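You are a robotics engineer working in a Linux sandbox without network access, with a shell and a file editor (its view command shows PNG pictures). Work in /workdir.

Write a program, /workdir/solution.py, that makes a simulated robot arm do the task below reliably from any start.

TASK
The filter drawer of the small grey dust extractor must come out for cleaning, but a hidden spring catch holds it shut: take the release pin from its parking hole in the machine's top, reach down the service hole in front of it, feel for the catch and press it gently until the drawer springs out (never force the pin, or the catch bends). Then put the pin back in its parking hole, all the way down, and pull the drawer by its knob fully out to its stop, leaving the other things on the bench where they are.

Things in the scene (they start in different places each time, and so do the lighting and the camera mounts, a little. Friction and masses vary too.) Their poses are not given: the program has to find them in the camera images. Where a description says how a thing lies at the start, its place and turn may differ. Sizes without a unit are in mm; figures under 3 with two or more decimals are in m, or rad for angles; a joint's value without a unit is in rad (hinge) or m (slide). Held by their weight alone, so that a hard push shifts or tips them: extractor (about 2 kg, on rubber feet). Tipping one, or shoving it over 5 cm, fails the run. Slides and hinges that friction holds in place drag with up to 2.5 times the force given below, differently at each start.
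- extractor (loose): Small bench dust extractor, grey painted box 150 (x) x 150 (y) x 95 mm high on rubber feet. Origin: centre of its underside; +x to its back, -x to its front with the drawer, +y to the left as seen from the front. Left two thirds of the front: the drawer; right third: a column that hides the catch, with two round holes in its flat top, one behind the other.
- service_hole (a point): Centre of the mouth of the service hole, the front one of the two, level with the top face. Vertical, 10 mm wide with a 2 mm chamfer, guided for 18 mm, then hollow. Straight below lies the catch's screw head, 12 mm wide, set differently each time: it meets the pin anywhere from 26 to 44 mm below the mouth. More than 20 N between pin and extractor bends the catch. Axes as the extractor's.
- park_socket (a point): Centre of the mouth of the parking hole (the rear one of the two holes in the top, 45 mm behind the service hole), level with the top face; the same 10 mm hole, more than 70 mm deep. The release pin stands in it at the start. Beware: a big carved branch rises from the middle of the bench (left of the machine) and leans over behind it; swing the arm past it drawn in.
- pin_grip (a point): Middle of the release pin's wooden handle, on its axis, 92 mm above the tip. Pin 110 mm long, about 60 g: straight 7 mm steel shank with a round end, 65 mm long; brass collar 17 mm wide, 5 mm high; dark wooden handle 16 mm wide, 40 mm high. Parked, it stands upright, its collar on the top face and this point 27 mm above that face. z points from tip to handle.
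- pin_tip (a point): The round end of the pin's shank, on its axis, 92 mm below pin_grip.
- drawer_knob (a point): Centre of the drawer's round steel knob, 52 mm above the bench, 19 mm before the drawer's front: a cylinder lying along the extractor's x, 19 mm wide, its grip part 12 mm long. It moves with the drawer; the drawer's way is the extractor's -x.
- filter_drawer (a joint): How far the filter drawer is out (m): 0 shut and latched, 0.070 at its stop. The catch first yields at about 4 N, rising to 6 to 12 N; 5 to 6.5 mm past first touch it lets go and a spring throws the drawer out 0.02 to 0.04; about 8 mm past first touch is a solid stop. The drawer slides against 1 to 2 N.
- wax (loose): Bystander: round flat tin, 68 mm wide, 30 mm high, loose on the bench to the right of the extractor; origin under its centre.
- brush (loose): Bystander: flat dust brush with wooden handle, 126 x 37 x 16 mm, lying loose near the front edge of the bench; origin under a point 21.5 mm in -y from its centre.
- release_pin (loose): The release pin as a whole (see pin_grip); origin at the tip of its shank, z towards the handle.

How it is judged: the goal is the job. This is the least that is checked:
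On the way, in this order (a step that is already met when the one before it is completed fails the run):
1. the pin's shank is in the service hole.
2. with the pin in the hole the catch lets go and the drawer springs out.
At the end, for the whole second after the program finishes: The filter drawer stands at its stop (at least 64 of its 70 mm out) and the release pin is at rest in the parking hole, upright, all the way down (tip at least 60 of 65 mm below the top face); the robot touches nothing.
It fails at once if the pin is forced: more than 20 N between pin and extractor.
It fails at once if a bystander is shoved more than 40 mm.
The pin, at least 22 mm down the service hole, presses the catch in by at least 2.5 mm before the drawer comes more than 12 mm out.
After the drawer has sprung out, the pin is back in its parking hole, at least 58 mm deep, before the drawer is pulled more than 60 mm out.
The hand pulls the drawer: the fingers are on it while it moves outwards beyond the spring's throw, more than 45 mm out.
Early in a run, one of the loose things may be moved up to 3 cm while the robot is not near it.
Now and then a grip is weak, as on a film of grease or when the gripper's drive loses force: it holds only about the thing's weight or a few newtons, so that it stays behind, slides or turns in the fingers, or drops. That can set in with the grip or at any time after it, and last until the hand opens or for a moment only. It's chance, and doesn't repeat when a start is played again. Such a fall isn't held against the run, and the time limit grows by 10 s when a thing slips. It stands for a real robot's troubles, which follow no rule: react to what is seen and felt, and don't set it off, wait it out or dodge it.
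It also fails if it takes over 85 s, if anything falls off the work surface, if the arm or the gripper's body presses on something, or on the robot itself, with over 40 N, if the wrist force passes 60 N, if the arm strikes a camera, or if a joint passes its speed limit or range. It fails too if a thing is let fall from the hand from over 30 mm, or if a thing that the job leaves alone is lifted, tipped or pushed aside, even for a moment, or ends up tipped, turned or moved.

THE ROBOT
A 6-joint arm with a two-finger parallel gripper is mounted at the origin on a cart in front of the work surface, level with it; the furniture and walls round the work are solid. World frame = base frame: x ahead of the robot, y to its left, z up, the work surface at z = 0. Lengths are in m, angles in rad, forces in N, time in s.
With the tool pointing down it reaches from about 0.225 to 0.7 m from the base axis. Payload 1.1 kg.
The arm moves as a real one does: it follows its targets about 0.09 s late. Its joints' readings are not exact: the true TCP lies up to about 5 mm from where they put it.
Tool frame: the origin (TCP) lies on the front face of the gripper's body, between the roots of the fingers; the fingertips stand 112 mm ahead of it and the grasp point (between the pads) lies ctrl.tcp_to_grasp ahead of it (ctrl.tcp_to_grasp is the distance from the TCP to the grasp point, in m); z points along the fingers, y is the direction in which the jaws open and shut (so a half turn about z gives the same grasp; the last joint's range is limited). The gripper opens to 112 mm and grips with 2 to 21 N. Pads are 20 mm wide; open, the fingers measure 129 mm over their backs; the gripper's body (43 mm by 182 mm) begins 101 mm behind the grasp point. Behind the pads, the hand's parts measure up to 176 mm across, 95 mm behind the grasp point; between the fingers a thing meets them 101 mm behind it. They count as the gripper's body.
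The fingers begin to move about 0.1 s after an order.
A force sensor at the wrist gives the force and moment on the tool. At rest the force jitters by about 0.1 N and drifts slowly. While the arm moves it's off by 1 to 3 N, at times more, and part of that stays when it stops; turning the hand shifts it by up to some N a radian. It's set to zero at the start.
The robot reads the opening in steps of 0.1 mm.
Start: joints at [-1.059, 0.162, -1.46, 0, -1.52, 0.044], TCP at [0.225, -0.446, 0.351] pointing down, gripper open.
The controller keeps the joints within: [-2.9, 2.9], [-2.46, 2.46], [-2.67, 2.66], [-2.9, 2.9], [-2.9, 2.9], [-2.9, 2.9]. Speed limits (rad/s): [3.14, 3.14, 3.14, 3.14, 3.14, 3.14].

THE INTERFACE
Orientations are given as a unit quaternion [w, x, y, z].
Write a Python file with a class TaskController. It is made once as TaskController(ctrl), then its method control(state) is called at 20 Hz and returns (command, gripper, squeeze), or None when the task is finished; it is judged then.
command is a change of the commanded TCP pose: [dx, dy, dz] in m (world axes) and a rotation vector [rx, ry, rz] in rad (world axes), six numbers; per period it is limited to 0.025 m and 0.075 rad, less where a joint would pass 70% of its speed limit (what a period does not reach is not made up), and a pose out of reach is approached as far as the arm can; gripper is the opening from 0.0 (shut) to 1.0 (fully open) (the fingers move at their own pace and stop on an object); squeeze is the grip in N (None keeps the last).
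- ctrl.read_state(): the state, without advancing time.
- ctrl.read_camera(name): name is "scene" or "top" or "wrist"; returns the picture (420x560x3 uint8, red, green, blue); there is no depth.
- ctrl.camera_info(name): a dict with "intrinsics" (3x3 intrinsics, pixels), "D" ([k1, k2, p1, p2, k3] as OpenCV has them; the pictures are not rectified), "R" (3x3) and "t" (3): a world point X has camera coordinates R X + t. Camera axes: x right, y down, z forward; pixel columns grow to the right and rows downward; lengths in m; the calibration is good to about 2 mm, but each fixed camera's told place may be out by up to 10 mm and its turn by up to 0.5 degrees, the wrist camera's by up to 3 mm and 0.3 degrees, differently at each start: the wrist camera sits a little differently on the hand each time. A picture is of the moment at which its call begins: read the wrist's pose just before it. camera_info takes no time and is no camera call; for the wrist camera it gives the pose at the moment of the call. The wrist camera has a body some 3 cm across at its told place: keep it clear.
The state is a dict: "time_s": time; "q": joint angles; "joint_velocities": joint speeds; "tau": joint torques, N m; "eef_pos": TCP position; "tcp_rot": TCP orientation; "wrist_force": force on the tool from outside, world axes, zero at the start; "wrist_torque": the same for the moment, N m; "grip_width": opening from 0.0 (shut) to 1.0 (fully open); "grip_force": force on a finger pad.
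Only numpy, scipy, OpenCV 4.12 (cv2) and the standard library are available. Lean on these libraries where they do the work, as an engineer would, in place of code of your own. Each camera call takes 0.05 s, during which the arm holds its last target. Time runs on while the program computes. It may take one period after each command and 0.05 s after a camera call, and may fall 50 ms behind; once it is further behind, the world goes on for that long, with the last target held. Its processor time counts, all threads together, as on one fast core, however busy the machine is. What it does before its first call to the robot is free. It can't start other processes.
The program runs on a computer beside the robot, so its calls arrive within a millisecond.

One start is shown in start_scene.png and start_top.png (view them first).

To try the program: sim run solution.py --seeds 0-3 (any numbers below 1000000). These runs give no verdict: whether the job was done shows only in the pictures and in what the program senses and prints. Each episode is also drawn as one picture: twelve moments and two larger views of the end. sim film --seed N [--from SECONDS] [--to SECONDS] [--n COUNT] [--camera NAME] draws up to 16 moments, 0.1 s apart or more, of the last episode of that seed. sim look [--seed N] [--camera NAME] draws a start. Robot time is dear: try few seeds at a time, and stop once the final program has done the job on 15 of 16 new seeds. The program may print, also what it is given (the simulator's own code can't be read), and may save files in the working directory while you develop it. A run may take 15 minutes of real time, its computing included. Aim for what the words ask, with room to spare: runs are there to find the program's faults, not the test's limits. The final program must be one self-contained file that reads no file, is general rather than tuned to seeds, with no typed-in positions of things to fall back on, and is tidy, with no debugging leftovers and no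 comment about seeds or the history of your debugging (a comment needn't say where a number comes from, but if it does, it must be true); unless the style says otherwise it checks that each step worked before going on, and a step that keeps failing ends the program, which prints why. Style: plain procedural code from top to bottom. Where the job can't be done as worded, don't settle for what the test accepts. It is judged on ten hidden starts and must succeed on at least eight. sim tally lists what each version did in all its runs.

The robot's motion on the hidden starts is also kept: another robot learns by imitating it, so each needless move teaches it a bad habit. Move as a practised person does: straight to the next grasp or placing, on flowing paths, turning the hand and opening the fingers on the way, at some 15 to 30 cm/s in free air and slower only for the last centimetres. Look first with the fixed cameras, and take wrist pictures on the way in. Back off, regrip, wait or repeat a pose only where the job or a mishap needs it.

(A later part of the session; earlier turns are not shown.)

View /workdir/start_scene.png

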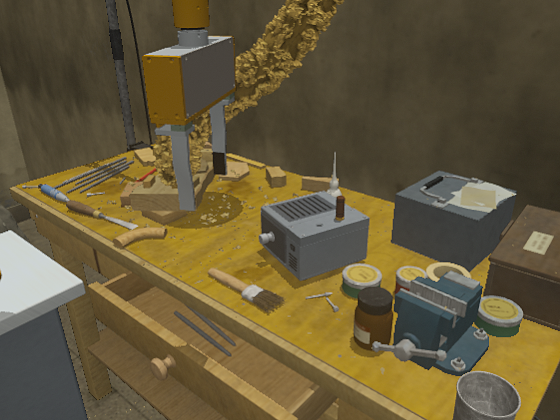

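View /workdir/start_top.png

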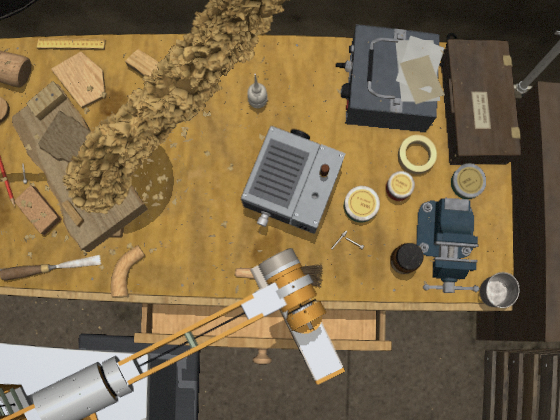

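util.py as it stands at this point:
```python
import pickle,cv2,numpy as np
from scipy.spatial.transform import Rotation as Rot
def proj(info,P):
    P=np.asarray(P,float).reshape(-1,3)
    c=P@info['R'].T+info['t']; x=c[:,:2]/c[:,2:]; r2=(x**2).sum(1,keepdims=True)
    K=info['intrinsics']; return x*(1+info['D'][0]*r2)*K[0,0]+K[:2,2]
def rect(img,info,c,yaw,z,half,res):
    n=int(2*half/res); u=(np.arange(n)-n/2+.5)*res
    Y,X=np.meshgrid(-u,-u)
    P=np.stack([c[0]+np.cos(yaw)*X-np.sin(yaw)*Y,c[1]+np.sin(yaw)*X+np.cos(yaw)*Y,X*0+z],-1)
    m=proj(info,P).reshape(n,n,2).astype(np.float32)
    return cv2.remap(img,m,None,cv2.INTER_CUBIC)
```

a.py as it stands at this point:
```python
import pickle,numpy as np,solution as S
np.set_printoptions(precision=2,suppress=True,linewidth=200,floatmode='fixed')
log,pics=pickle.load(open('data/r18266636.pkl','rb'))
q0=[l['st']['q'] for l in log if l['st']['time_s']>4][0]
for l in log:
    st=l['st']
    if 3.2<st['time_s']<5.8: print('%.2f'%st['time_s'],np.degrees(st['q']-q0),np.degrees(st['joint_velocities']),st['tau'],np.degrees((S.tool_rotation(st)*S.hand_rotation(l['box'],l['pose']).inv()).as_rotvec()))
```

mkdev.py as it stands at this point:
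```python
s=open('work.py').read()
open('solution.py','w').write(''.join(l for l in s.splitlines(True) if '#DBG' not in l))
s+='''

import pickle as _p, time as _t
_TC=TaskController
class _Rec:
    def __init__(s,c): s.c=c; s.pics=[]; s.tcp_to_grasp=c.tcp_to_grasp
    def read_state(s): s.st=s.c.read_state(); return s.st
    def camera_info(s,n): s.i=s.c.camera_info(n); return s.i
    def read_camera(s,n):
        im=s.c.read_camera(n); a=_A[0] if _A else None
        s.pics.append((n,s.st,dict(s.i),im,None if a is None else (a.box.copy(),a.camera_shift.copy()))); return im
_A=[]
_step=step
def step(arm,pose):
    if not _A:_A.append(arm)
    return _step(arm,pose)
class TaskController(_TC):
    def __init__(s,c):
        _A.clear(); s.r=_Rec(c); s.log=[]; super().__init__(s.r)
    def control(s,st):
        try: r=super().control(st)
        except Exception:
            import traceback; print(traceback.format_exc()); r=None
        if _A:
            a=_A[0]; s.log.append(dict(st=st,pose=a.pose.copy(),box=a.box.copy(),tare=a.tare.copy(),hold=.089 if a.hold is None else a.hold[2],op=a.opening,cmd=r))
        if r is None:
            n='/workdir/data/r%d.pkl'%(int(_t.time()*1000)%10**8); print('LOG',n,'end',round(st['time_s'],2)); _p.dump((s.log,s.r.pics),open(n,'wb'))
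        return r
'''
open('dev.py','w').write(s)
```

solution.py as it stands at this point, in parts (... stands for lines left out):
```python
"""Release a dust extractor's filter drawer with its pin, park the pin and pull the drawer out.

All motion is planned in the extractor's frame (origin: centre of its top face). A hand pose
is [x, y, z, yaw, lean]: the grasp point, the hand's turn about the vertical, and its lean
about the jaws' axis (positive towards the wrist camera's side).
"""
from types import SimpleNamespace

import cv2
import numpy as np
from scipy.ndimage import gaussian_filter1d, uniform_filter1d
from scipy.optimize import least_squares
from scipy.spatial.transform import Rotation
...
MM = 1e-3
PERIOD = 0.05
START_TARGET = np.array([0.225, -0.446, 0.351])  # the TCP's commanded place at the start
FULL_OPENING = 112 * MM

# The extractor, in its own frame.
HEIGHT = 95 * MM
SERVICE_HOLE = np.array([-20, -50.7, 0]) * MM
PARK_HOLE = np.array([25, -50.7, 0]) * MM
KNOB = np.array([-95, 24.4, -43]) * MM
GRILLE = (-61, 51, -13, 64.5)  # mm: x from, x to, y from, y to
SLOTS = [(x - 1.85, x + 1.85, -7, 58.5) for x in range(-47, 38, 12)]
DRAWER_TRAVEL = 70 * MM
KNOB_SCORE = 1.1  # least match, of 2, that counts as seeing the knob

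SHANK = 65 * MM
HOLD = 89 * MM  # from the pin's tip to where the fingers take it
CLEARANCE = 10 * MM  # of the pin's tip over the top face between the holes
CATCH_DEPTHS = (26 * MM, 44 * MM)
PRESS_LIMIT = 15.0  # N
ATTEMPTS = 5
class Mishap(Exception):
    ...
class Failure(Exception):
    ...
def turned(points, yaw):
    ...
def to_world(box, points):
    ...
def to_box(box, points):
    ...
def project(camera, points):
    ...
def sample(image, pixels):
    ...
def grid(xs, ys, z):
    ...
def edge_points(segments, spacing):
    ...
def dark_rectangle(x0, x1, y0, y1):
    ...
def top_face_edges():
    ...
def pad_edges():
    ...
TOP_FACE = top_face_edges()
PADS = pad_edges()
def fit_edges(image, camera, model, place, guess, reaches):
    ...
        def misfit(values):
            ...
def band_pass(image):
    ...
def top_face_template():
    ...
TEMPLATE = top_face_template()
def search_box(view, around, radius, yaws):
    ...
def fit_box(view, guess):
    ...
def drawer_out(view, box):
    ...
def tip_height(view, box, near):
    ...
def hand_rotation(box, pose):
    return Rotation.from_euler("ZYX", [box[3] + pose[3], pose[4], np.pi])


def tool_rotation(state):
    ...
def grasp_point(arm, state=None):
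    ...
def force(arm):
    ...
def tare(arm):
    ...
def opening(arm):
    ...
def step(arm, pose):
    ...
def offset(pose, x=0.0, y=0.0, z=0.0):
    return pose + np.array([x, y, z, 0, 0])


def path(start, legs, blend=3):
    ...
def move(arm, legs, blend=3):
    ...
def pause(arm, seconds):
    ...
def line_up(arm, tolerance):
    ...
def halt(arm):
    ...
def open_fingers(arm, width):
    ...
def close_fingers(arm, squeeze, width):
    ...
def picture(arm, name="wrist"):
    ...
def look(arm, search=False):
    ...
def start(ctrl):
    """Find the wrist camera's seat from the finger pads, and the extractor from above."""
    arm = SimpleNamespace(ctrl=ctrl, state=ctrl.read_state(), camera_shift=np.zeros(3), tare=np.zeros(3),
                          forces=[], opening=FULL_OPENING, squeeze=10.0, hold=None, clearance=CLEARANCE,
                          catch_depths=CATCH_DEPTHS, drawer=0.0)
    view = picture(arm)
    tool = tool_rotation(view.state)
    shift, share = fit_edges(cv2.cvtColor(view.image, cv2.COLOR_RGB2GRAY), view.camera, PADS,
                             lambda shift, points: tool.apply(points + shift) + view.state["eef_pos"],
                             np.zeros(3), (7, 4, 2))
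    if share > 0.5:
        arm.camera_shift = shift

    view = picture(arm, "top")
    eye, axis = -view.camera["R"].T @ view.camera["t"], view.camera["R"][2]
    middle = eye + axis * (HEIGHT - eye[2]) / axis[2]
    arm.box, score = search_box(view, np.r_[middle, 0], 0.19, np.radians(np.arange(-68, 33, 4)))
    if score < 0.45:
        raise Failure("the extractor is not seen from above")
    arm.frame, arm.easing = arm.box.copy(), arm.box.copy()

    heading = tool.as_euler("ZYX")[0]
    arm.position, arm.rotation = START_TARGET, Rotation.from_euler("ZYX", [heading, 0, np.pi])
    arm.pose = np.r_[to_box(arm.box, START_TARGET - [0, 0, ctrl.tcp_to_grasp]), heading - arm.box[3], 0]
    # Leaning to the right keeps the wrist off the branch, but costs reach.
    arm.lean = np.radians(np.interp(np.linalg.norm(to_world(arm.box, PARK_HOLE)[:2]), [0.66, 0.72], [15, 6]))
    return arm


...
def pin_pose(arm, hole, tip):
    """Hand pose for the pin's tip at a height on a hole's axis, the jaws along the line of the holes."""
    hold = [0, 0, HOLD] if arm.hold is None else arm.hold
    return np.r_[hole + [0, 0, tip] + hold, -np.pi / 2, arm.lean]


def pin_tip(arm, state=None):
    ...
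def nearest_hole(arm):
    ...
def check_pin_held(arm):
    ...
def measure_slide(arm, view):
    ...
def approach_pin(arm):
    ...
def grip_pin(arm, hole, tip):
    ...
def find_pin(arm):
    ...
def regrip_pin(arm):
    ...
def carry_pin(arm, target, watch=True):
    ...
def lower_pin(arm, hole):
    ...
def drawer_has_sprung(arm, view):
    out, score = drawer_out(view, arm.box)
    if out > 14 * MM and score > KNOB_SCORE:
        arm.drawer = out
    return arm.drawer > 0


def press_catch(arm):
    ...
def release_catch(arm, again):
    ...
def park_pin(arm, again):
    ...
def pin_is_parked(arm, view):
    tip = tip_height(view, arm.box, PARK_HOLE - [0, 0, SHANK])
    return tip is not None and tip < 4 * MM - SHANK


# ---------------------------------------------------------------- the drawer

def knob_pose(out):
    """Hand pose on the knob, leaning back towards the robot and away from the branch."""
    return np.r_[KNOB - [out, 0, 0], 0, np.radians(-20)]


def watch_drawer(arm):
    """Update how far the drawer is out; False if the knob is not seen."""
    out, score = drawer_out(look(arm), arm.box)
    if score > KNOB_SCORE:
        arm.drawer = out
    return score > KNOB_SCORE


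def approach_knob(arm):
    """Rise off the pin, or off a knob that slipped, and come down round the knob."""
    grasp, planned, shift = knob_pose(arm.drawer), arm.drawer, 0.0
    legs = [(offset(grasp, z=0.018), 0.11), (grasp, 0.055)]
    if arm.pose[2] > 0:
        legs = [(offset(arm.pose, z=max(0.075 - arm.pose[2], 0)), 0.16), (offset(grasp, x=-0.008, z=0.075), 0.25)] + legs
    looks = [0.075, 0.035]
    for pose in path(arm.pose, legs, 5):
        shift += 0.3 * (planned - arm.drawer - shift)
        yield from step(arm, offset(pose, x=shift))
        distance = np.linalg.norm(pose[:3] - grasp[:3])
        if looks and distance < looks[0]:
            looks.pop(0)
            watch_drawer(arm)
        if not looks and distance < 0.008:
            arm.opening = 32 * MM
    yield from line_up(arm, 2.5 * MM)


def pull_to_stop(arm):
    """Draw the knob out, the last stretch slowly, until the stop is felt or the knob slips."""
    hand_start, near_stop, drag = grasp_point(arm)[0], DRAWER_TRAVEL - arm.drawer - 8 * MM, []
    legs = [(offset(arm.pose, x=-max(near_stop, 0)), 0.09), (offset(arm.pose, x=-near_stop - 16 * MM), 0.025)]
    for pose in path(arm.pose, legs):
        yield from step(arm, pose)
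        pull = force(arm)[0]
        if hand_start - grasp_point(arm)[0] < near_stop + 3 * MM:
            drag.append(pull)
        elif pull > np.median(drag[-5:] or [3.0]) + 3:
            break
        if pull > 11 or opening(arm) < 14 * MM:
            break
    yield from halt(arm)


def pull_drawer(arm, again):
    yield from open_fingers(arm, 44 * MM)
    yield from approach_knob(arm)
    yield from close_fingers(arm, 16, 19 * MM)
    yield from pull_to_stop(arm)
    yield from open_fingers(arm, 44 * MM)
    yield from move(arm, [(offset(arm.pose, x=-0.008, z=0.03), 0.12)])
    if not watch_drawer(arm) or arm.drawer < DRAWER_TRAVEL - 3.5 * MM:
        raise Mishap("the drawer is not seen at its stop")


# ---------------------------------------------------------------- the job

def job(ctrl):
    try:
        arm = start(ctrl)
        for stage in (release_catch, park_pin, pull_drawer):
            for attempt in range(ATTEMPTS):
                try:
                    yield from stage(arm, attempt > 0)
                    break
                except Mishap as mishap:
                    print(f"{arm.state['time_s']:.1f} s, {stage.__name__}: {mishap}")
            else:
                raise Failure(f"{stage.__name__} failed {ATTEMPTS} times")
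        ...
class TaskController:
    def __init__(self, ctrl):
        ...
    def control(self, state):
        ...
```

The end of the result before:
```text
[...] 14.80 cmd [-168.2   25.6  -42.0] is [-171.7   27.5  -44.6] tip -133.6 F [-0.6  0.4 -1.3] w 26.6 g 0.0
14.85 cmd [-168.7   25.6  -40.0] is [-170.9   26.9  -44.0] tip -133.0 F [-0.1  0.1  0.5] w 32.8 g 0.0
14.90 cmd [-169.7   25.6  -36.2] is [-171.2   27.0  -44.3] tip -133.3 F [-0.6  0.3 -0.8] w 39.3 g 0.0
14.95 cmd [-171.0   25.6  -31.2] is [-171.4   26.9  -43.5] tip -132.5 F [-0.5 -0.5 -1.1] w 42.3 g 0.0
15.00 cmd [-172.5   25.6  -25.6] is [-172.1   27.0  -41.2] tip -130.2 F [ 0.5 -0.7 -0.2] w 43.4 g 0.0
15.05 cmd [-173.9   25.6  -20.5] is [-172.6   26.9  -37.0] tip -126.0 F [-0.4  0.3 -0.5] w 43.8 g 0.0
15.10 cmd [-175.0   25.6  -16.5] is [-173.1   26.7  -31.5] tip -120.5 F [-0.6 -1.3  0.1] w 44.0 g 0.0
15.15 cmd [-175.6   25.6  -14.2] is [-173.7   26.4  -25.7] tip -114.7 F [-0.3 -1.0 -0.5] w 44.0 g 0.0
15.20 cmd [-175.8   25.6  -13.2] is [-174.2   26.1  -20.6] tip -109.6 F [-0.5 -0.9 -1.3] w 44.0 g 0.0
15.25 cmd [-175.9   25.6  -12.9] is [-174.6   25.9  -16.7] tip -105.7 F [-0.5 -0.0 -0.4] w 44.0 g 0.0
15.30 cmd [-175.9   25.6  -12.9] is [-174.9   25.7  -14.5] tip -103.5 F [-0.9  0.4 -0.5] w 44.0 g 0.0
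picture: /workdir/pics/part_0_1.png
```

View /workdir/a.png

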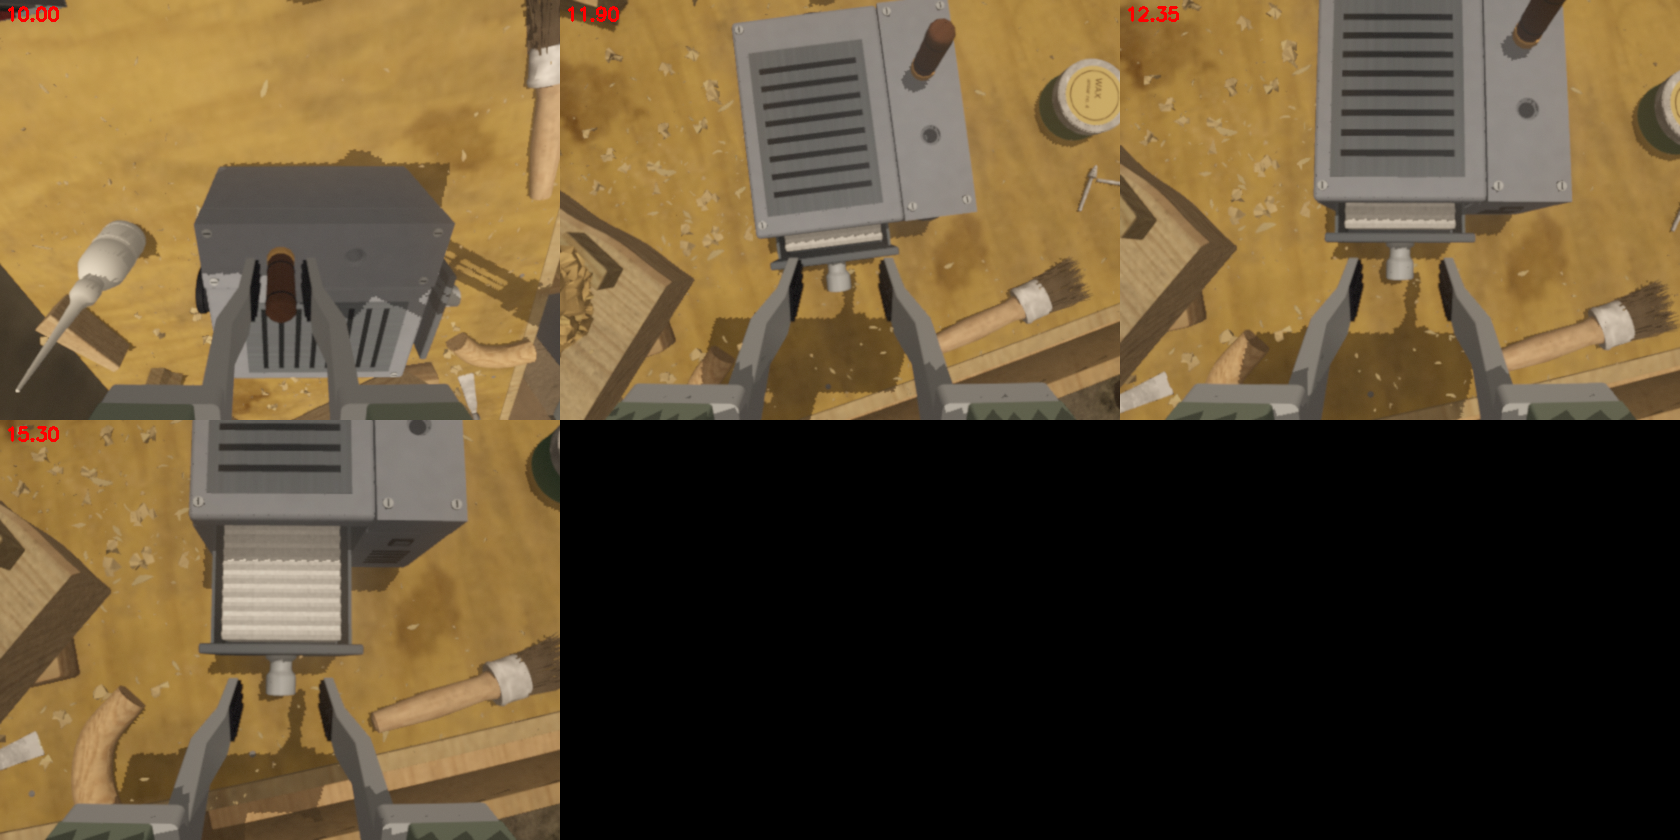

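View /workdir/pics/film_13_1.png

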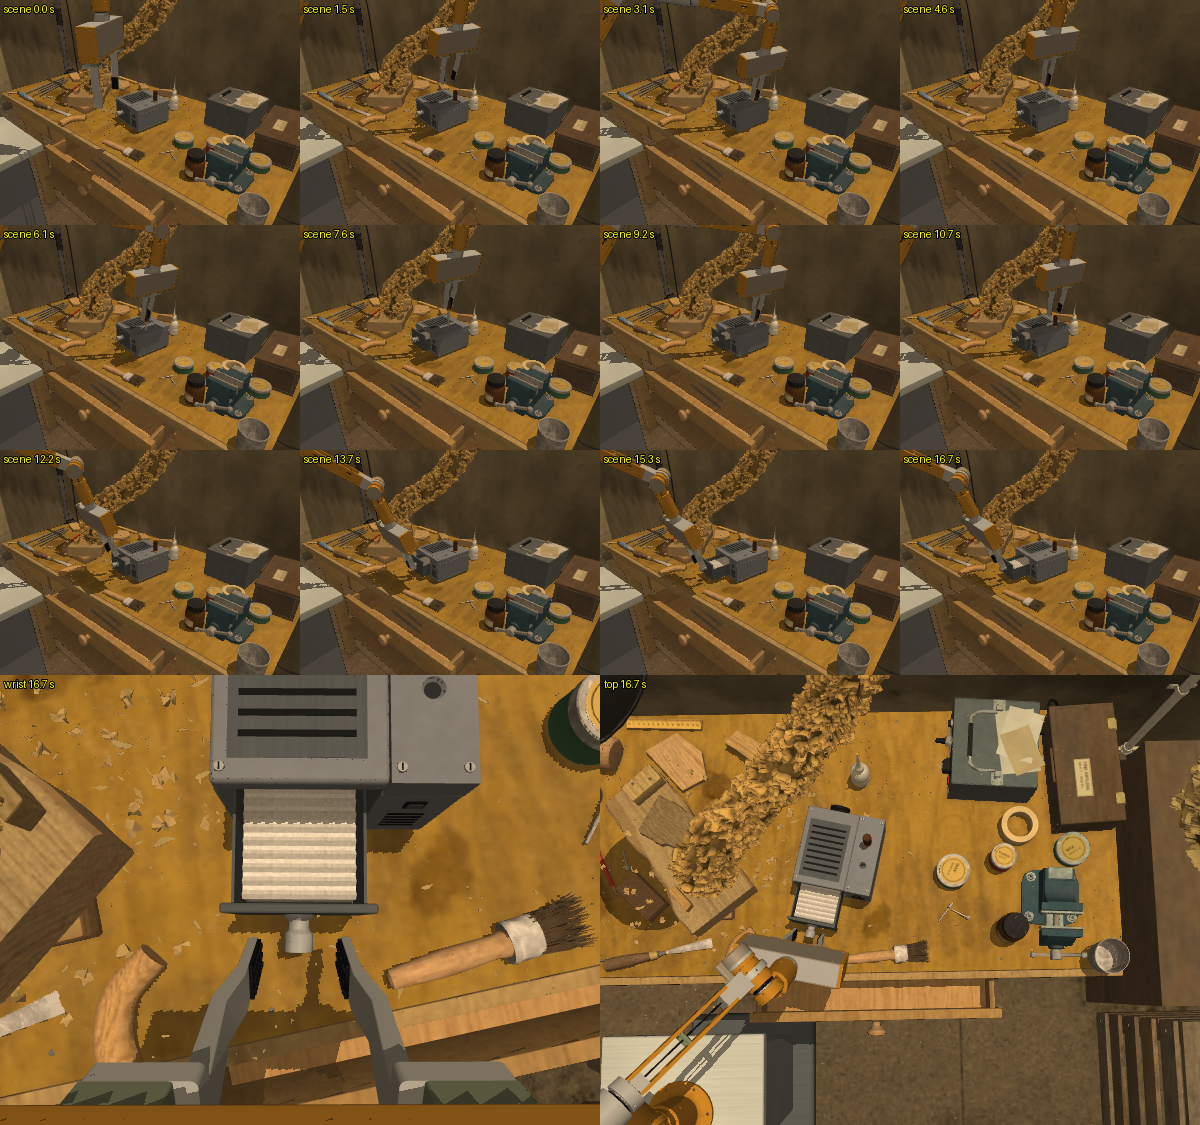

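```bash
cd /workdir; cat > hull.py <<'E'
from util import *
import solution as S
d=pickle.load(open('data/start4.pkl','rb'))
pt=np.array([(140,580),(200,450),(320,330),(440,175),(500,120),(550,0),(620,-130),(880,-130),(803,0),(775,50),(740,115),(695,195),(615,250),(550,360),(420,480),(345,560),(330,670),(200,690)])/3
ps=(np.array([(900,500),(900,330),(1120,110),(1200,50),(1230,0),(1310,-130),(1490,-130),(1412,0),(1370,90),(1320,145),(1240,220),(1180,265),(1110,300),(1050,370),(1020,500)])-(900,0))/3+(150,0)
G=np.mgrid[.35:.85:.008,-.5:0:.008,0:.6:.008].reshape(3,-1).T
def ins(p,uv):
    m=np.zeros((800,800),np.uint8);cv2.fillPoly(m,[(p+100).astype(np.int32)],1);q=np.clip(uv+100,0,799).astype(int);return m[q[:,1],q[:,0]]>0
B=G[ins(pt,proj(d['top'][1],G))&ins(ps,proj(d['scene'][1],G))]
def dist(g,R):
    q=R.inv().apply(B-g)+[0,0,.101]
    def bx(c,h):
        e=np.abs(q-c)-h;return (np.linalg.norm(np.maximum(e,0),axis=1)+np.minimum(e.max(1),0)).min()
    cyl=np.linalg.norm(q-np.c_[q[:,:2]*0,np.clip(q[:,2],-.21,-.09)],axis=1).min()-.05
    return min(bx([0,0,-.035],[.0215,.091,.04]),cyl,np.linalg.norm(q-[.081,0,-.06],axis=1).min()-.02)
def clear(box,route): return min(dist(S.to_world(box,p[:3]),S.hand_rotation(box,p)) for p in route[::2])*1e3
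BOX=[np.array([x,y,.095,np.radians(a)]) for x,y,a in [(.5,-.32,-12.5),(.53,-.31,-10),(.53,-.31,-28),(.49,-.30,-10),(.49,-.30,-28),(.45,-.30,-10),(.45,-.30,-28),(.54,-.285,-15),(.49,-.28,-15)]]
if __name__=='__main__':
    log,_=pickle.load(open('data/r18626237.pkl','rb'))
    print([(round(l['st']['time_s'],2),round(1e3*dist(l['st']['eef_pos']+S.tool_rotation(l['st']).apply([0,0,.101]),S.tool_rotation(l['st'])))) for l in log if 10.6<l['st']['time_s']<12.5 ])
    r=np.radians
    for lean in (15,22,28):
        print('pin',lean,[round(clear(b,np.array([[x,-.0507,z,-np.pi/2,r(lean)] for x in(.025,-.02) for z in (.024,.024,.06,.06,.1,.1)]))) for b in BOX])
    for kl in (-20,-30):
      for mid in [(-.06,-.055,.065,-80,15),(-.085,-.055,.062,-65,5),(-.1,-.05,.06,-55,0),(-.11,-.04,.055,-45,-5)]:
        st=np.array([.025,-.0507,.024,-np.pi/2,r(22)]);g=np.array([-.118,.0244,-.043,0,r(kl)])
        route=S.path(st,[(S.offset(st,z=.048),.16),(np.r_[mid[:3],r(mid[3:])],.25),(S.offset(g,x=-.012,z=.06),.25),(S.offset(g,z=.018),.11),(g,.055)],5)
        print(kl,mid,len(route)*.05,[round(clear(b,route[14:])) for b in BOX],[round(clear(b,route[-1:])) for b in BOX])
E
python3 hull.py
```

```text
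[(10.65, 56), (10.7, 52), (10.75, 46), (10.8, 39), (10.85, 33), (10.9, 26), (10.95, 22), (11.0, 18), (11.05, 11), (11.1, 4), (11.15, -1), (11.2, -6), (11.25, -6), (11.3, -3), (11.35, -5), (11.4, -8), (11.45, -6), (11.5, -5), (11.55, -4), (11.6, 2), (11.65, 4), (11.7, 6), (11.75, 9), (11.8, 16), (11.85, 14), (11.9, 14), (12.0, 15), (12.05, 15), (12.1, 16), (12.15, 19), (12.2, 22), (12.25, 22), (12.3, 22), (12.35, 22), (12.45, 24)]
pin 15 [49, 21, 41, 38, 62, 56, 84, 1, 31]
pin 22 [74, 45, 68, 61, 85, 75, 107, 28, 52]
pin 28 [92, 63, 86, 79, 105, 90, 127, 46, 70]
-20 (-0.06, -0.055, 0.065, -80, 15) 2.95 [20, 1, -21, 13, -21, 35, -7, -21, -15] [30, 15, -19, 33, -15, 66, 15, -18, 10]
-20 (-0.085, -0.055, 0.062, -65, 5) 2.85 [23, 7, -21, 19, -21, 40, -1, -21, -9] [30, 15, -19, 33, -15, 66, 15, -18, 10]
-20 (-0.1, -0.05, 0.06, -55, 0) 2.8000000000000003 [23, 8, -21, 19, -21, 43, 0, -21, -7] [30, 15, -19, 33, -15, 66, 15, -18, 10]
-20 (-0.11, -0.04, 0.055, -45, -5) 2.8000000000000003 [23, 6, -21, 20, -20, 45, 1, -20, -6] [30, 15, -19, 33, -15, 66, 15, -18, 10]
-30 (-0.06, -0.055, 0.065, -80, 15) 3.0 [19, 0, -21, 14, -20, 35, -5, -21, -13] [44, 28, -21, 48, -3, 82, 30, -9, 28]
-30 (-0.085, -0.055, 0.062, -65, 5) 2.9000000000000004 [25, 8, -21, 20, -21, 43, 0, -21, -8] [44, 28, -21, 48, -3, 82, 30, -9, 28]
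-30 (-0.1, -0.05, 0.06, -55, 0) 2.85 [28, 12, -21, 22, -20, 47, 2, -21, -5] [44, 28, -21, 48, -3, 82, 30, -9, 28]
-30 (-0.11, -0.04, 0.055, -45, -5) 2.85 [29, 6, -21, 24, -19, 49, 3, -20, -4] [44, 28, -21, 48, -3, 82, 30, -9, 28]
```

```bash
cd /workdir; cat > a.py <<'E'
from util import *
pics=pickle.load(open('data/p3.pkl','rb'))[1]
cv2.imwrite('a.png',cv2.resize(pics[4][3][:220,120:360,::-1],None,fx=4,fy=4))
E
python3 a.py
```

View /workdir/a.png

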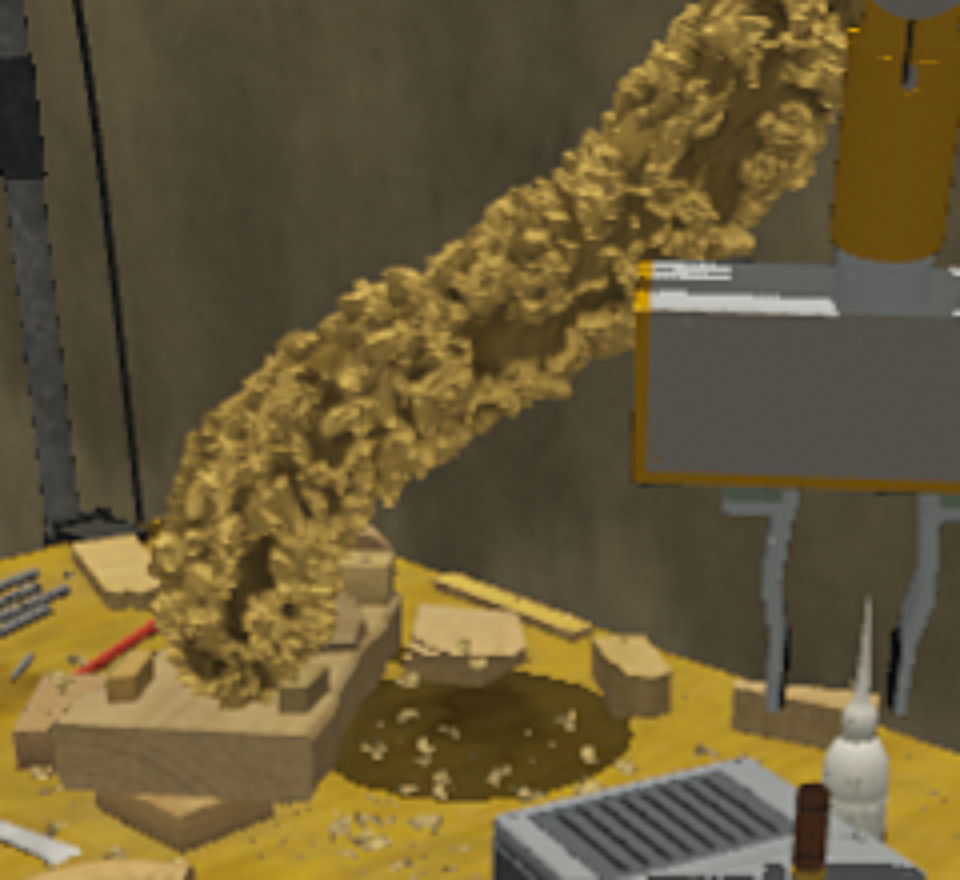

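```bash
cd /workdir; python3 - <<'E'
s=open('hull.py').read()
s=s[:s.index("if __name__")]
s=s.replace("def dist(","""c2=pickle.load(open('data/p3.pkl','rb'))[1][4][2]
p2=np.array([(200,700),(150,600),(155,530),(190,430),(280,340),(360,280),(410,265),(500,195),(600,120),(690,0),(800,-170),(1010,-170),(870,60),(815,180),(750,260),(630,350),(570,395),(500,420),(390,510),(345,560),(335,640),(270,700)])/4+(120,0)
B=B[ins(p2,proj(c2,B))]
def dist(""")
s=s.replace("S.hand_rotation(box,p)","Rot.from_euler('z',box[3])*Rot.from_euler('XYZ',p[3:])*Rot.from_euler('x',np.pi)")
s+='''
if __name__=='__main__':
    log,_=pickle.load(open('data/r18626237.pkl','rb'))
    print([(round(l['st']['time_s'],2),round(1e3*dist(l['st']['eef_pos']+S.tool_rotation(l['st']).apply([0,0,.101]),S.tool_rotation(l['st'])))) for l in log if 11<l['st']['time_s']<12.5 ])
    def P(*a): return np.r_[np.array(a[:3])*1e-3,np.radians(a[3:])]
    for roll,pitch in ((0,-20),(22,-20),(22,-28),(30,-25)):
      for mid in [(-50,-50,66,roll,pitch*.3,-80),(-85,-45,60,roll,pitch*.7,-65),(-100,-40,55,roll,pitch*.8,-50)]:
        st=P(25,-50.7,24,22,0,-90);g=P(-118,24.4,-43,roll,pitch,0);ax=Rot.from_euler('XYZ',g[3:]).apply([0,0,1]);ax=np.r_[ax,0,0,0]
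        route=S.path(st,[(st+P(0,0,48,0,0,0),.16),(P(*mid),.25),(g+ax*.06,.25),(g+ax*.018,.11),(g,.055)],5)
        print(roll,pitch,np.round(mid),round(len(route)*.05,2),[round(clear(b,route[14:])) for b in BOX],[round(clear(b,route[-1:])) for b in BOX])
'''
open('hull.py','w').write(s)
E
python3 hull.py
```

```text
[(11.05, 11), (11.1, 4), (11.15, -1), (11.2, -6), (11.25, -6), (11.3, -3), (11.35, -5), (11.4, -8), (11.45, -6), (11.5, -5), (11.55, -4), (11.6, 2), (11.65, 4), (11.7, 6), (11.75, 9), (11.8, 16), (11.85, 14), (11.9, 14), (12.0, 15), (12.05, 15), (12.1, 16), (12.15, 19), (12.2, 22), (12.25, 22), (12.3, 22), (12.35, 22), (12.45, 24)]
0 -20 [-50. -50.  66.   0.  -6. -80.] 2.85 [27, 9, -21, 25, -18, 49, 3, -21, -4] [30, 15, -19, 33, -15, 66, 15, -18, 10]
0 -20 [-85. -45.  60.   0. -14. -65.] 2.8 [28, 12, -21, 26, -18, 53, 9, -21, 2] [30, 15, -19, 33, -15, 66, 15, -18, 10]
0 -20 [-100.  -40.   55.    0.  -16.  -50.] 2.75 [28, 12, -21, 28, -17, 56, 9, -20, 2] [30, 15, -19, 33, -15, 66, 15, -18, 10]
22 -20 [-50. -50.  66.  22.  -6. -80.] 2.85 [77, 57, 18, 67, 24, 90, 46, 28, 39] [77, 67, 18, 67, 24, 90, 46, 28, 39]
22 -20 [-85. -45.  60.  22. -14. -65.] 2.75 [77, 67, 18, 67, 24, 90, 46, 28, 39] [77, 67, 18, 67, 24, 90, 46, 28, 39]
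22 -20 [-100.  -40.   55.   22.  -16.  -50.] 2.7 [77, 60, 18, 67, 24, 90, 46, 28, 39] [77, 67, 18, 67, 24, 90, 46, 28, 39]
22 -28 [-50. -50.  66.  22.  -8. -80.] 2.85 [77, 62, 15, 71, 24, 98, 49, 28, 43] [77, 67, 15, 71, 24, 98, 49, 28, 43]
22 -28 [-85. -45.  60.  22. -20. -65.] 2.75 [77, 67, 15, 71, 24, 98, 49, 28, 43] [77, 67, 15, 71, 24, 98, 49, 28, 43]
22 -28 [-100.  -40.   55.   22.  -22.  -50.] 2.75 [77, 62, 15, 70, 24, 92, 49, 28, 43] [77, 67, 15, 71, 24, 98, 49, 28, 43]
30 -25 [-50. -50.  66.  30.  -8. -80.] 2.85 [92, 76, 30, 84, 38, 107, 62, 41, 55] [92, 81, 30, 84, 38, 107, 62, 41, 55]
30 -25 [-85. -45.  60.  30. -18. -65.] 2.75 [92, 81, 30, 84, 38, 107, 62, 41, 55] [92, 81, 30, 84, 38, 107, 62, 41, 55]
30 -25 [-100.  -40.   55.   30.  -20.  -50.] 2.7 [92, 70, 30, 76, 38, 96, 62, 41, 55] [92, 81, 30, 84, 38, 107, 62, 41, 55]
```

```bash
cd /workdir; python3 - <<'E'
s=open('work.py').read()
def rep(a,b):
    global s
    assert s.count(a)==1,a
    s=s.replace(a,b)
rep('''is [x, y, z, yaw, lean]: the grasp point, the hand's turn about the vertical, and its lean
about the jaws' axis (positive towards the wrist camera's side).''','''is [x, y, z, roll, pitch, yaw]: the grasp point, then the turns about x, y and z of a hand that
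points down. The hand stays rolled to the right, which keeps it clear of the carved branch.''')
rep("[-95, 24.4, -43]","[-96, 24.4, -43]")
rep('''Rotation.from_euler("ZYX", [box[3] + pose[3], pose[4], np.pi])''','''Rotation.from_euler("z", box[3]) * Rotation.from_euler("XYZ", pose[3:]) * Rotation.from_euler("x", np.pi)''')
rep("np.array([x, y, z, 0, 0])","np.array([x, y, z, 0, 0, 0])")
rep("heading - arm.box[3], 0]","0, 0, heading - arm.box[3]]")
rep('''    # Leaning to the right keeps the wrist off the branch, but costs reach.
    arm.lean = np.radians(np.interp(np.linalg.norm(to_world(arm.box, PARK_HOLE)[:2]), [0.66, 0.72], [15, 6]))''','''    reach = np.linalg.norm(to_world(arm.box, PARK_HOLE)[:2])
    arm.pin_roll = np.radians(np.interp(reach, [0.66, 0.74], [22, 0]))  # rolling costs reach''')
rep("hold, -np.pi / 2, arm.lean]","hold, arm.pin_roll, 0, -np.pi / 2]")
rep("out > 14 * MM and","out > 12 * MM and")
rep('''    print("parked", tip)  #DBG
''','''    print("parked", tip)  #DBG
    drawer_has_sprung(arm, view)
''')
a=s.index("def knob_pose");b=s.index("def watch_drawer")
s=s[:a]+'''def backed_off(pose, distance):
    """The pose drawn back along the fingers."""
    return offset(pose, *Rotation.from_euler("XYZ", pose[3:]).apply([0, 0, distance]))


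'''+s[b:]
a=s.index("def approach_knob");b=s.index("# ---------------------------------------------------------------- the job")
s=s[:a]+'''def approach_knob(arm):
    """Bring the open fingers round the knob. From the pin, turn mainly once past the branch."""
    planned, shift = arm.drawer, 0.0
    grasp = np.r_[KNOB - [planned, 0, 0], np.radians([28, -20, 0])]
    legs = [(backed_off(grasp, 0.018), 0.11), (grasp, 0.055)]
    if arm.pose[0] > KNOB[0]:
        over_pin = offset(arm.pose, z=max(0.072 - arm.pose[2], 0))
        over_corner = np.r_[-0.06, PARK_HOLE[1], 0.064, 0.75 * arm.pose[3:] + 0.25 * grasp[3:]]
        legs = [(over_pin, 0.17), (over_corner, 0.24), (backed_off(grasp, 0.05), 0.24)] + legs
    looks = [0.06, 0.03]
    for pose in path(arm.pose, legs, 4):
        shift += 0.3 * (planned - arm.drawer - shift)
        yield from step(arm, offset(pose, x=shift))
        distance = np.linalg.norm(pose[:3] - grasp[:3])
        if looks and distance < looks[0]:
            looks.pop(0)
            watch_drawer(arm)
        if not looks and distance < 0.012:
            arm.opening = 32 * MM
    yield from line_up(arm, 2.5 * MM)


def pull_to_stop(arm):
    """Draw the knob out, giving way sideways, until the stop is felt or the knob slips."""
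    hand_start, near_stop = grasp_point(arm)[0], DRAWER_TRAVEL - arm.drawer - 7 * MM
    legs = [(offset(arm.pose, x=-max(near_stop, 0)), 0.09), (offset(arm.pose, x=-near_stop - 14 * MM), 0.018)]
    give, drag = np.zeros(3), []
    for pose in path(arm.pose, legs):
        yield from step(arm, offset(pose, *give))
        pull = force(arm)
        give += 0.15 * MM * (pull - np.clip(pull, -1.5, 1.5)) * [0, 1, 1]
        if hand_start - grasp_point(arm)[0] < near_stop + 4 * MM or len(drag) < 3:
            drag.append(pull)
        elif np.linalg.norm(pull - np.median(drag[-4:], axis=0)) > 2.8:
            break
        if pull[0] > 10 or opening(arm) < 14 * MM:
            break
    print(f"{arm.state['time_s']:.2f} pulled", round((hand_start - grasp_point(arm)[0] + arm.drawer) * 1e3, 1), force(arm).round(1), np.round(drag[-1], 1), (give * 1e3).round(1))  #DBG
    yield from halt(arm)


def pull_drawer(arm, again):
    yield from open_fingers(arm, 42 * MM)
    if again and np.linalg.norm(arm.pose[:3] - KNOB + [arm.drawer, 0, 0]) < 0.02:
        yield from move(arm, [(backed_off(arm.pose, 0.03), 0.12)])
    yield from approach_knob(arm)
    yield from close_fingers(arm, 16, 19 * MM)
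    yield from pull_to_stop(arm)
    yield from open_fingers(arm, 42 * MM)
    yield from move(arm, [(backed_off(arm.pose, 0.035), 0.12)])
    if not watch_drawer(arm) or arm.drawer < DRAWER_TRAVEL - 3 * MM:
        raise Mishap("the drawer is not seen at its stop")


'''+s[b:]
open('work.py','w').write(s)
E
python3 mkdev.py; sim run dev.py --seeds 0,1,2,7 | grep -v " tip "
```

```text
seed 0: ran (16.35 s, 0.2 s of it while the program computed)
  peaks (forces smoothed over 0.04 s; joint_speed as a share of its limit): {'wrist_N': 7.17, 'joint_speed': 0.51}
  printed:
    pads [-1.3  1.1 -0.9] 0.975
    top [ 0.498 -0.334  0.095 -0.489] 0.82
    1.02 look [-4.1 -1.8  3.5 37. ] 0.86
    1.62 look [ 0.3  1.2 -0.6  0.3] 0.85
    2.12 look [ 0.1  0.3 -0.1 -0.1] 0.79
    3.07 grip [ 0.  -0.  89.1] [-0.1 -0.4  0.5]
    4.67 look [-0.2 -0.6  0.2 -0.4] 0.74
    6.07 rest [-19.4 -50.4 -33.8] [-0.5  0.4  3.4]
    6.47 drawer 2.0 1.76 [-1.2 -0.1  7.2]
    6.62 drawer 2.5 1.77 [-1.2 -0.1  7.8]
    6.77 drawer 16.0 1.77 [-1.2  0.1  8. ]
    8.22 look [ 0.1  0.5 -0.3 -0.3] 0.76
    9.77 rest [ 25.6 -50.9 -63.6] [-0.1 -0.4  3.9]
    10.02 look [0.1 0.1 0.1 1.3] 0.69
    parked -0.06424999999999999
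    10.02 drawer 25.5 1.23 [-0.6 -2.3 -1.1]
    11.72 look [-1.4 -0.9  0.1  1.5] 0.89
    knob 21.5 1.9
    12.12 look [ 0.  -0.  -0.2  1.3] 0.77
    knob 21.0 1.94
    14.12 pulled 70.4 [ 5.2 -0.8 -3. ] [ 2.7 -1.1 -0.9] [ 0.   0.  -0.1]
    14.87 look [-1.   0.3 -0.2 -1.6] 0.37
    knob 71.0 1.94
    Done: the pin is parked and the drawer is at its stop.
    LOG /workdir/data/r18838713.pkl end 14.87
seed 1: ran (16.36 s, 0.06 s of it while the program computed)
  peaks (forces smoothed over 0.04 s; joint_speed as a share of its limit): {'wrist_N': 8.4, 'joint_speed': 0.51}
  printed:
    pads [-0.8 -1.7 -0.6] 0.9375
    top [ 0.492 -0.308  0.095 -0.209] 0.86
    1.11 look [  7.8 -12.1   2.6  -9.7] 0.86
    1.66 look [0.1 1.1 0.1 0.1] 0.71
    2.16 look [ 0.1 -0.1  0.2  0.7] 0.64
    3.11 grip [ 0.  -0.2 89.1] [ 0.   0.1 -0.3]
    4.71 look [-0.1 -0.1 -0.2  0.6] 0.64
    6.11 rest [-19.3 -50.7 -33.6] [-0.6  0.2  3.3]
    6.41 drawer 2.0 1.8 [-1.1 -0.1  6.2]
    6.56 drawer 2.0 1.79 [-0.7 -0.2  6.9]
    6.71 drawer 2.5 1.79 [-1.2 -0.4  7.4]
    6.86 drawer 16.0 1.77 [-1.   0.2  7.2]
    8.31 look [-0.   0.3  0.1 -1.4] 0.6
    9.86 rest [ 25.4 -51.3 -63.6] [-0.6 -0.4  4.3]
    10.11 look [ 0.3 -0.   0.   1.2] 0.56
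    parked -0.06474999999999999
    10.11 drawer 27.0 1.3 [ 0.3 -1.8  1. ]
    11.81 look [-1.1 -1.1 -0.8  1.4] 0.88
    knob 23.0 1.92
    12.21 look [ 0.  -0.1 -0.1  1.3] 0.73
    knob 22.5 1.94
    14.26 pulled 70.7 [ 7.7 -0.7 -4. ] [ 2.7 -0.6 -1.1] [ 0.   0.  -0.5]
    15.01 look [-1.   0.1 -0.3  2.2] 0.36
    knob 71.5 1.94
    Done: the pin is parked and the drawer is at its stop.
    LOG /workdir/data/r18841371.pkl end 15.01
seed 2: ran (16.54 s, 0.09 s of it while the program computed)
  peaks (forces smoothed over 0.04 s; joint_speed as a share of its limit): {'wrist_N': 7.32, 'joint_speed': 0.51}
  printed:
    pads [-1.8  0.6  0.3] 0.9125
    top [ 0.464 -0.337  0.095 -0.419] 0.83
    0.94 look [ -8.1  -4.7   1.9 -22.3] 0.87
    1.54 look [-0.6  1.4  0.5  3. ] 0.85
    2.04 look [0.  0.3 0.1 0.6] 0.79
    2.99 grip [ 0.  -0.1 89.1] [ 0.3 -0.1  0.3]
    4.59 look [-0.4 -0.3 -0.1  0.7] 0.77
    6.19 rest [-19.3 -50.8 -37.8] [-0.1  0.1  3.1]
    6.49 drawer 2.0 1.73 [-0.1 -0.2  6.2]
    6.64 drawer 2.0 1.71 [-0.5 -0.6  6.7]
    6.79 drawer 2.5 1.7 [-0.1 -0.1  6.7]
    6.94 drawer 13.5 1.68 [-0.3 -0.1  7.6]
    8.44 look [ 0.1  0.3  0.5 -0.3] 0.78
    9.99 rest [ 25.6 -50.9 -63.8] [-0.4 -0.4  3.9]
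    10.24 look [ 0.7  0.  -0.1 -0.3] 0.69
    parked -0.06449999999999999
    10.24 drawer 21.0 1.27 [-0.1 -2.7  0.4]
    11.94 look [-1.4 -1.  -0.9  6. ] 0.89
    knob 17.0 1.9
    12.34 look [ 0.1 -0.7 -0.2 -2.5] 0.8
    knob 16.5 1.93
    14.44 pulled 71.0 [ 6.6 -0.7 -2.5] [ 3.8 -0.7 -0.4] [ 0.  -0.1 -0.4]
    15.19 look [-1.4 -0.2  0.1  2.9] 0.37
    knob 71.5 1.94
    Done: the pin is parked and the drawer is at its stop.
    LOG /workdir/data/r18847354.pkl end 15.19
seed 7: ran (16.09 s, 0.09 s of it while the program computed)
  peaks (forces smoothed over 0.04 s; joint_speed as a share of its limit): {'wrist_N': 7.33, 'joint_speed': 0.52}
  printed:
    pads [ 0.2 -0.5 -0.8] 0.975
    top [ 0.524 -0.375  0.095 -0.419] 0.86
    1.14 look [-1.9 -2.1  3.  20.2] 0.89
    1.74 look [0.5 1.  0.2 1.3] 0.81
    2.24 look [ 0.1 -0.   0.1 -0.4] 0.73
    3.19 grip [ 0.  -0.1 89.1] [-0.2 -0.  -0. ]
    4.79 look [-0.2 -0.2 -0.2 -0.6] 0.68
    6.04 rest [-19.3 -50.4 -29.5] [ 0.3 -0.1  4.2]
    6.34 drawer 2.5 1.81 [-0.6  0.2  7.1]
    6.49 drawer 2.5 1.81 [-0.4  0.6  7.7]
    6.64 drawer 17.0 1.79 [0.  0.4 7.8]
    8.09 look [-0.   0.5 -0.   0.3] 0.66
    9.64 rest [ 25.7 -51.  -63.7] [-0.8  0.2  4. ]
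    9.89 look [ 0.3 -0.3  0.3  1.2] 0.63
    parked -0.06474999999999999
    9.89 drawer 29.0 1.47 [ 0.8 -0.4  0.5]
    11.59 look [-1.1 -0.9 -0.9  1.4] 0.87
    knob 24.5 1.9
    11.99 look [ 0.1 -0.1 -0.1  1.3] 0.7
    knob 24.0 1.88
    13.99 pulled 70.3 [ 6.3 -0.6 -3.9] [ 2.5 -0.5  0.3] [ 0.  -0.  -0.3]
    14.74 look [-0.9  0.4 -0.1  2.6] 0.33
    knob 71.5 1.94
    Done: the pin is parked and the drawer is at its stop.
    LOG /workdir/data/r18842300.pkl end 14.74
seed 0 drawn, picture: /workdir/pics/film_17_0.png
seed 1 drawn, picture: /workdir/pics/film_17_1.png
seed 2 drawn, picture: /workdir/pics/film_17_2.png
seed 7 drawn, picture: /workdir/pics/film_17_7.png
4 run
```

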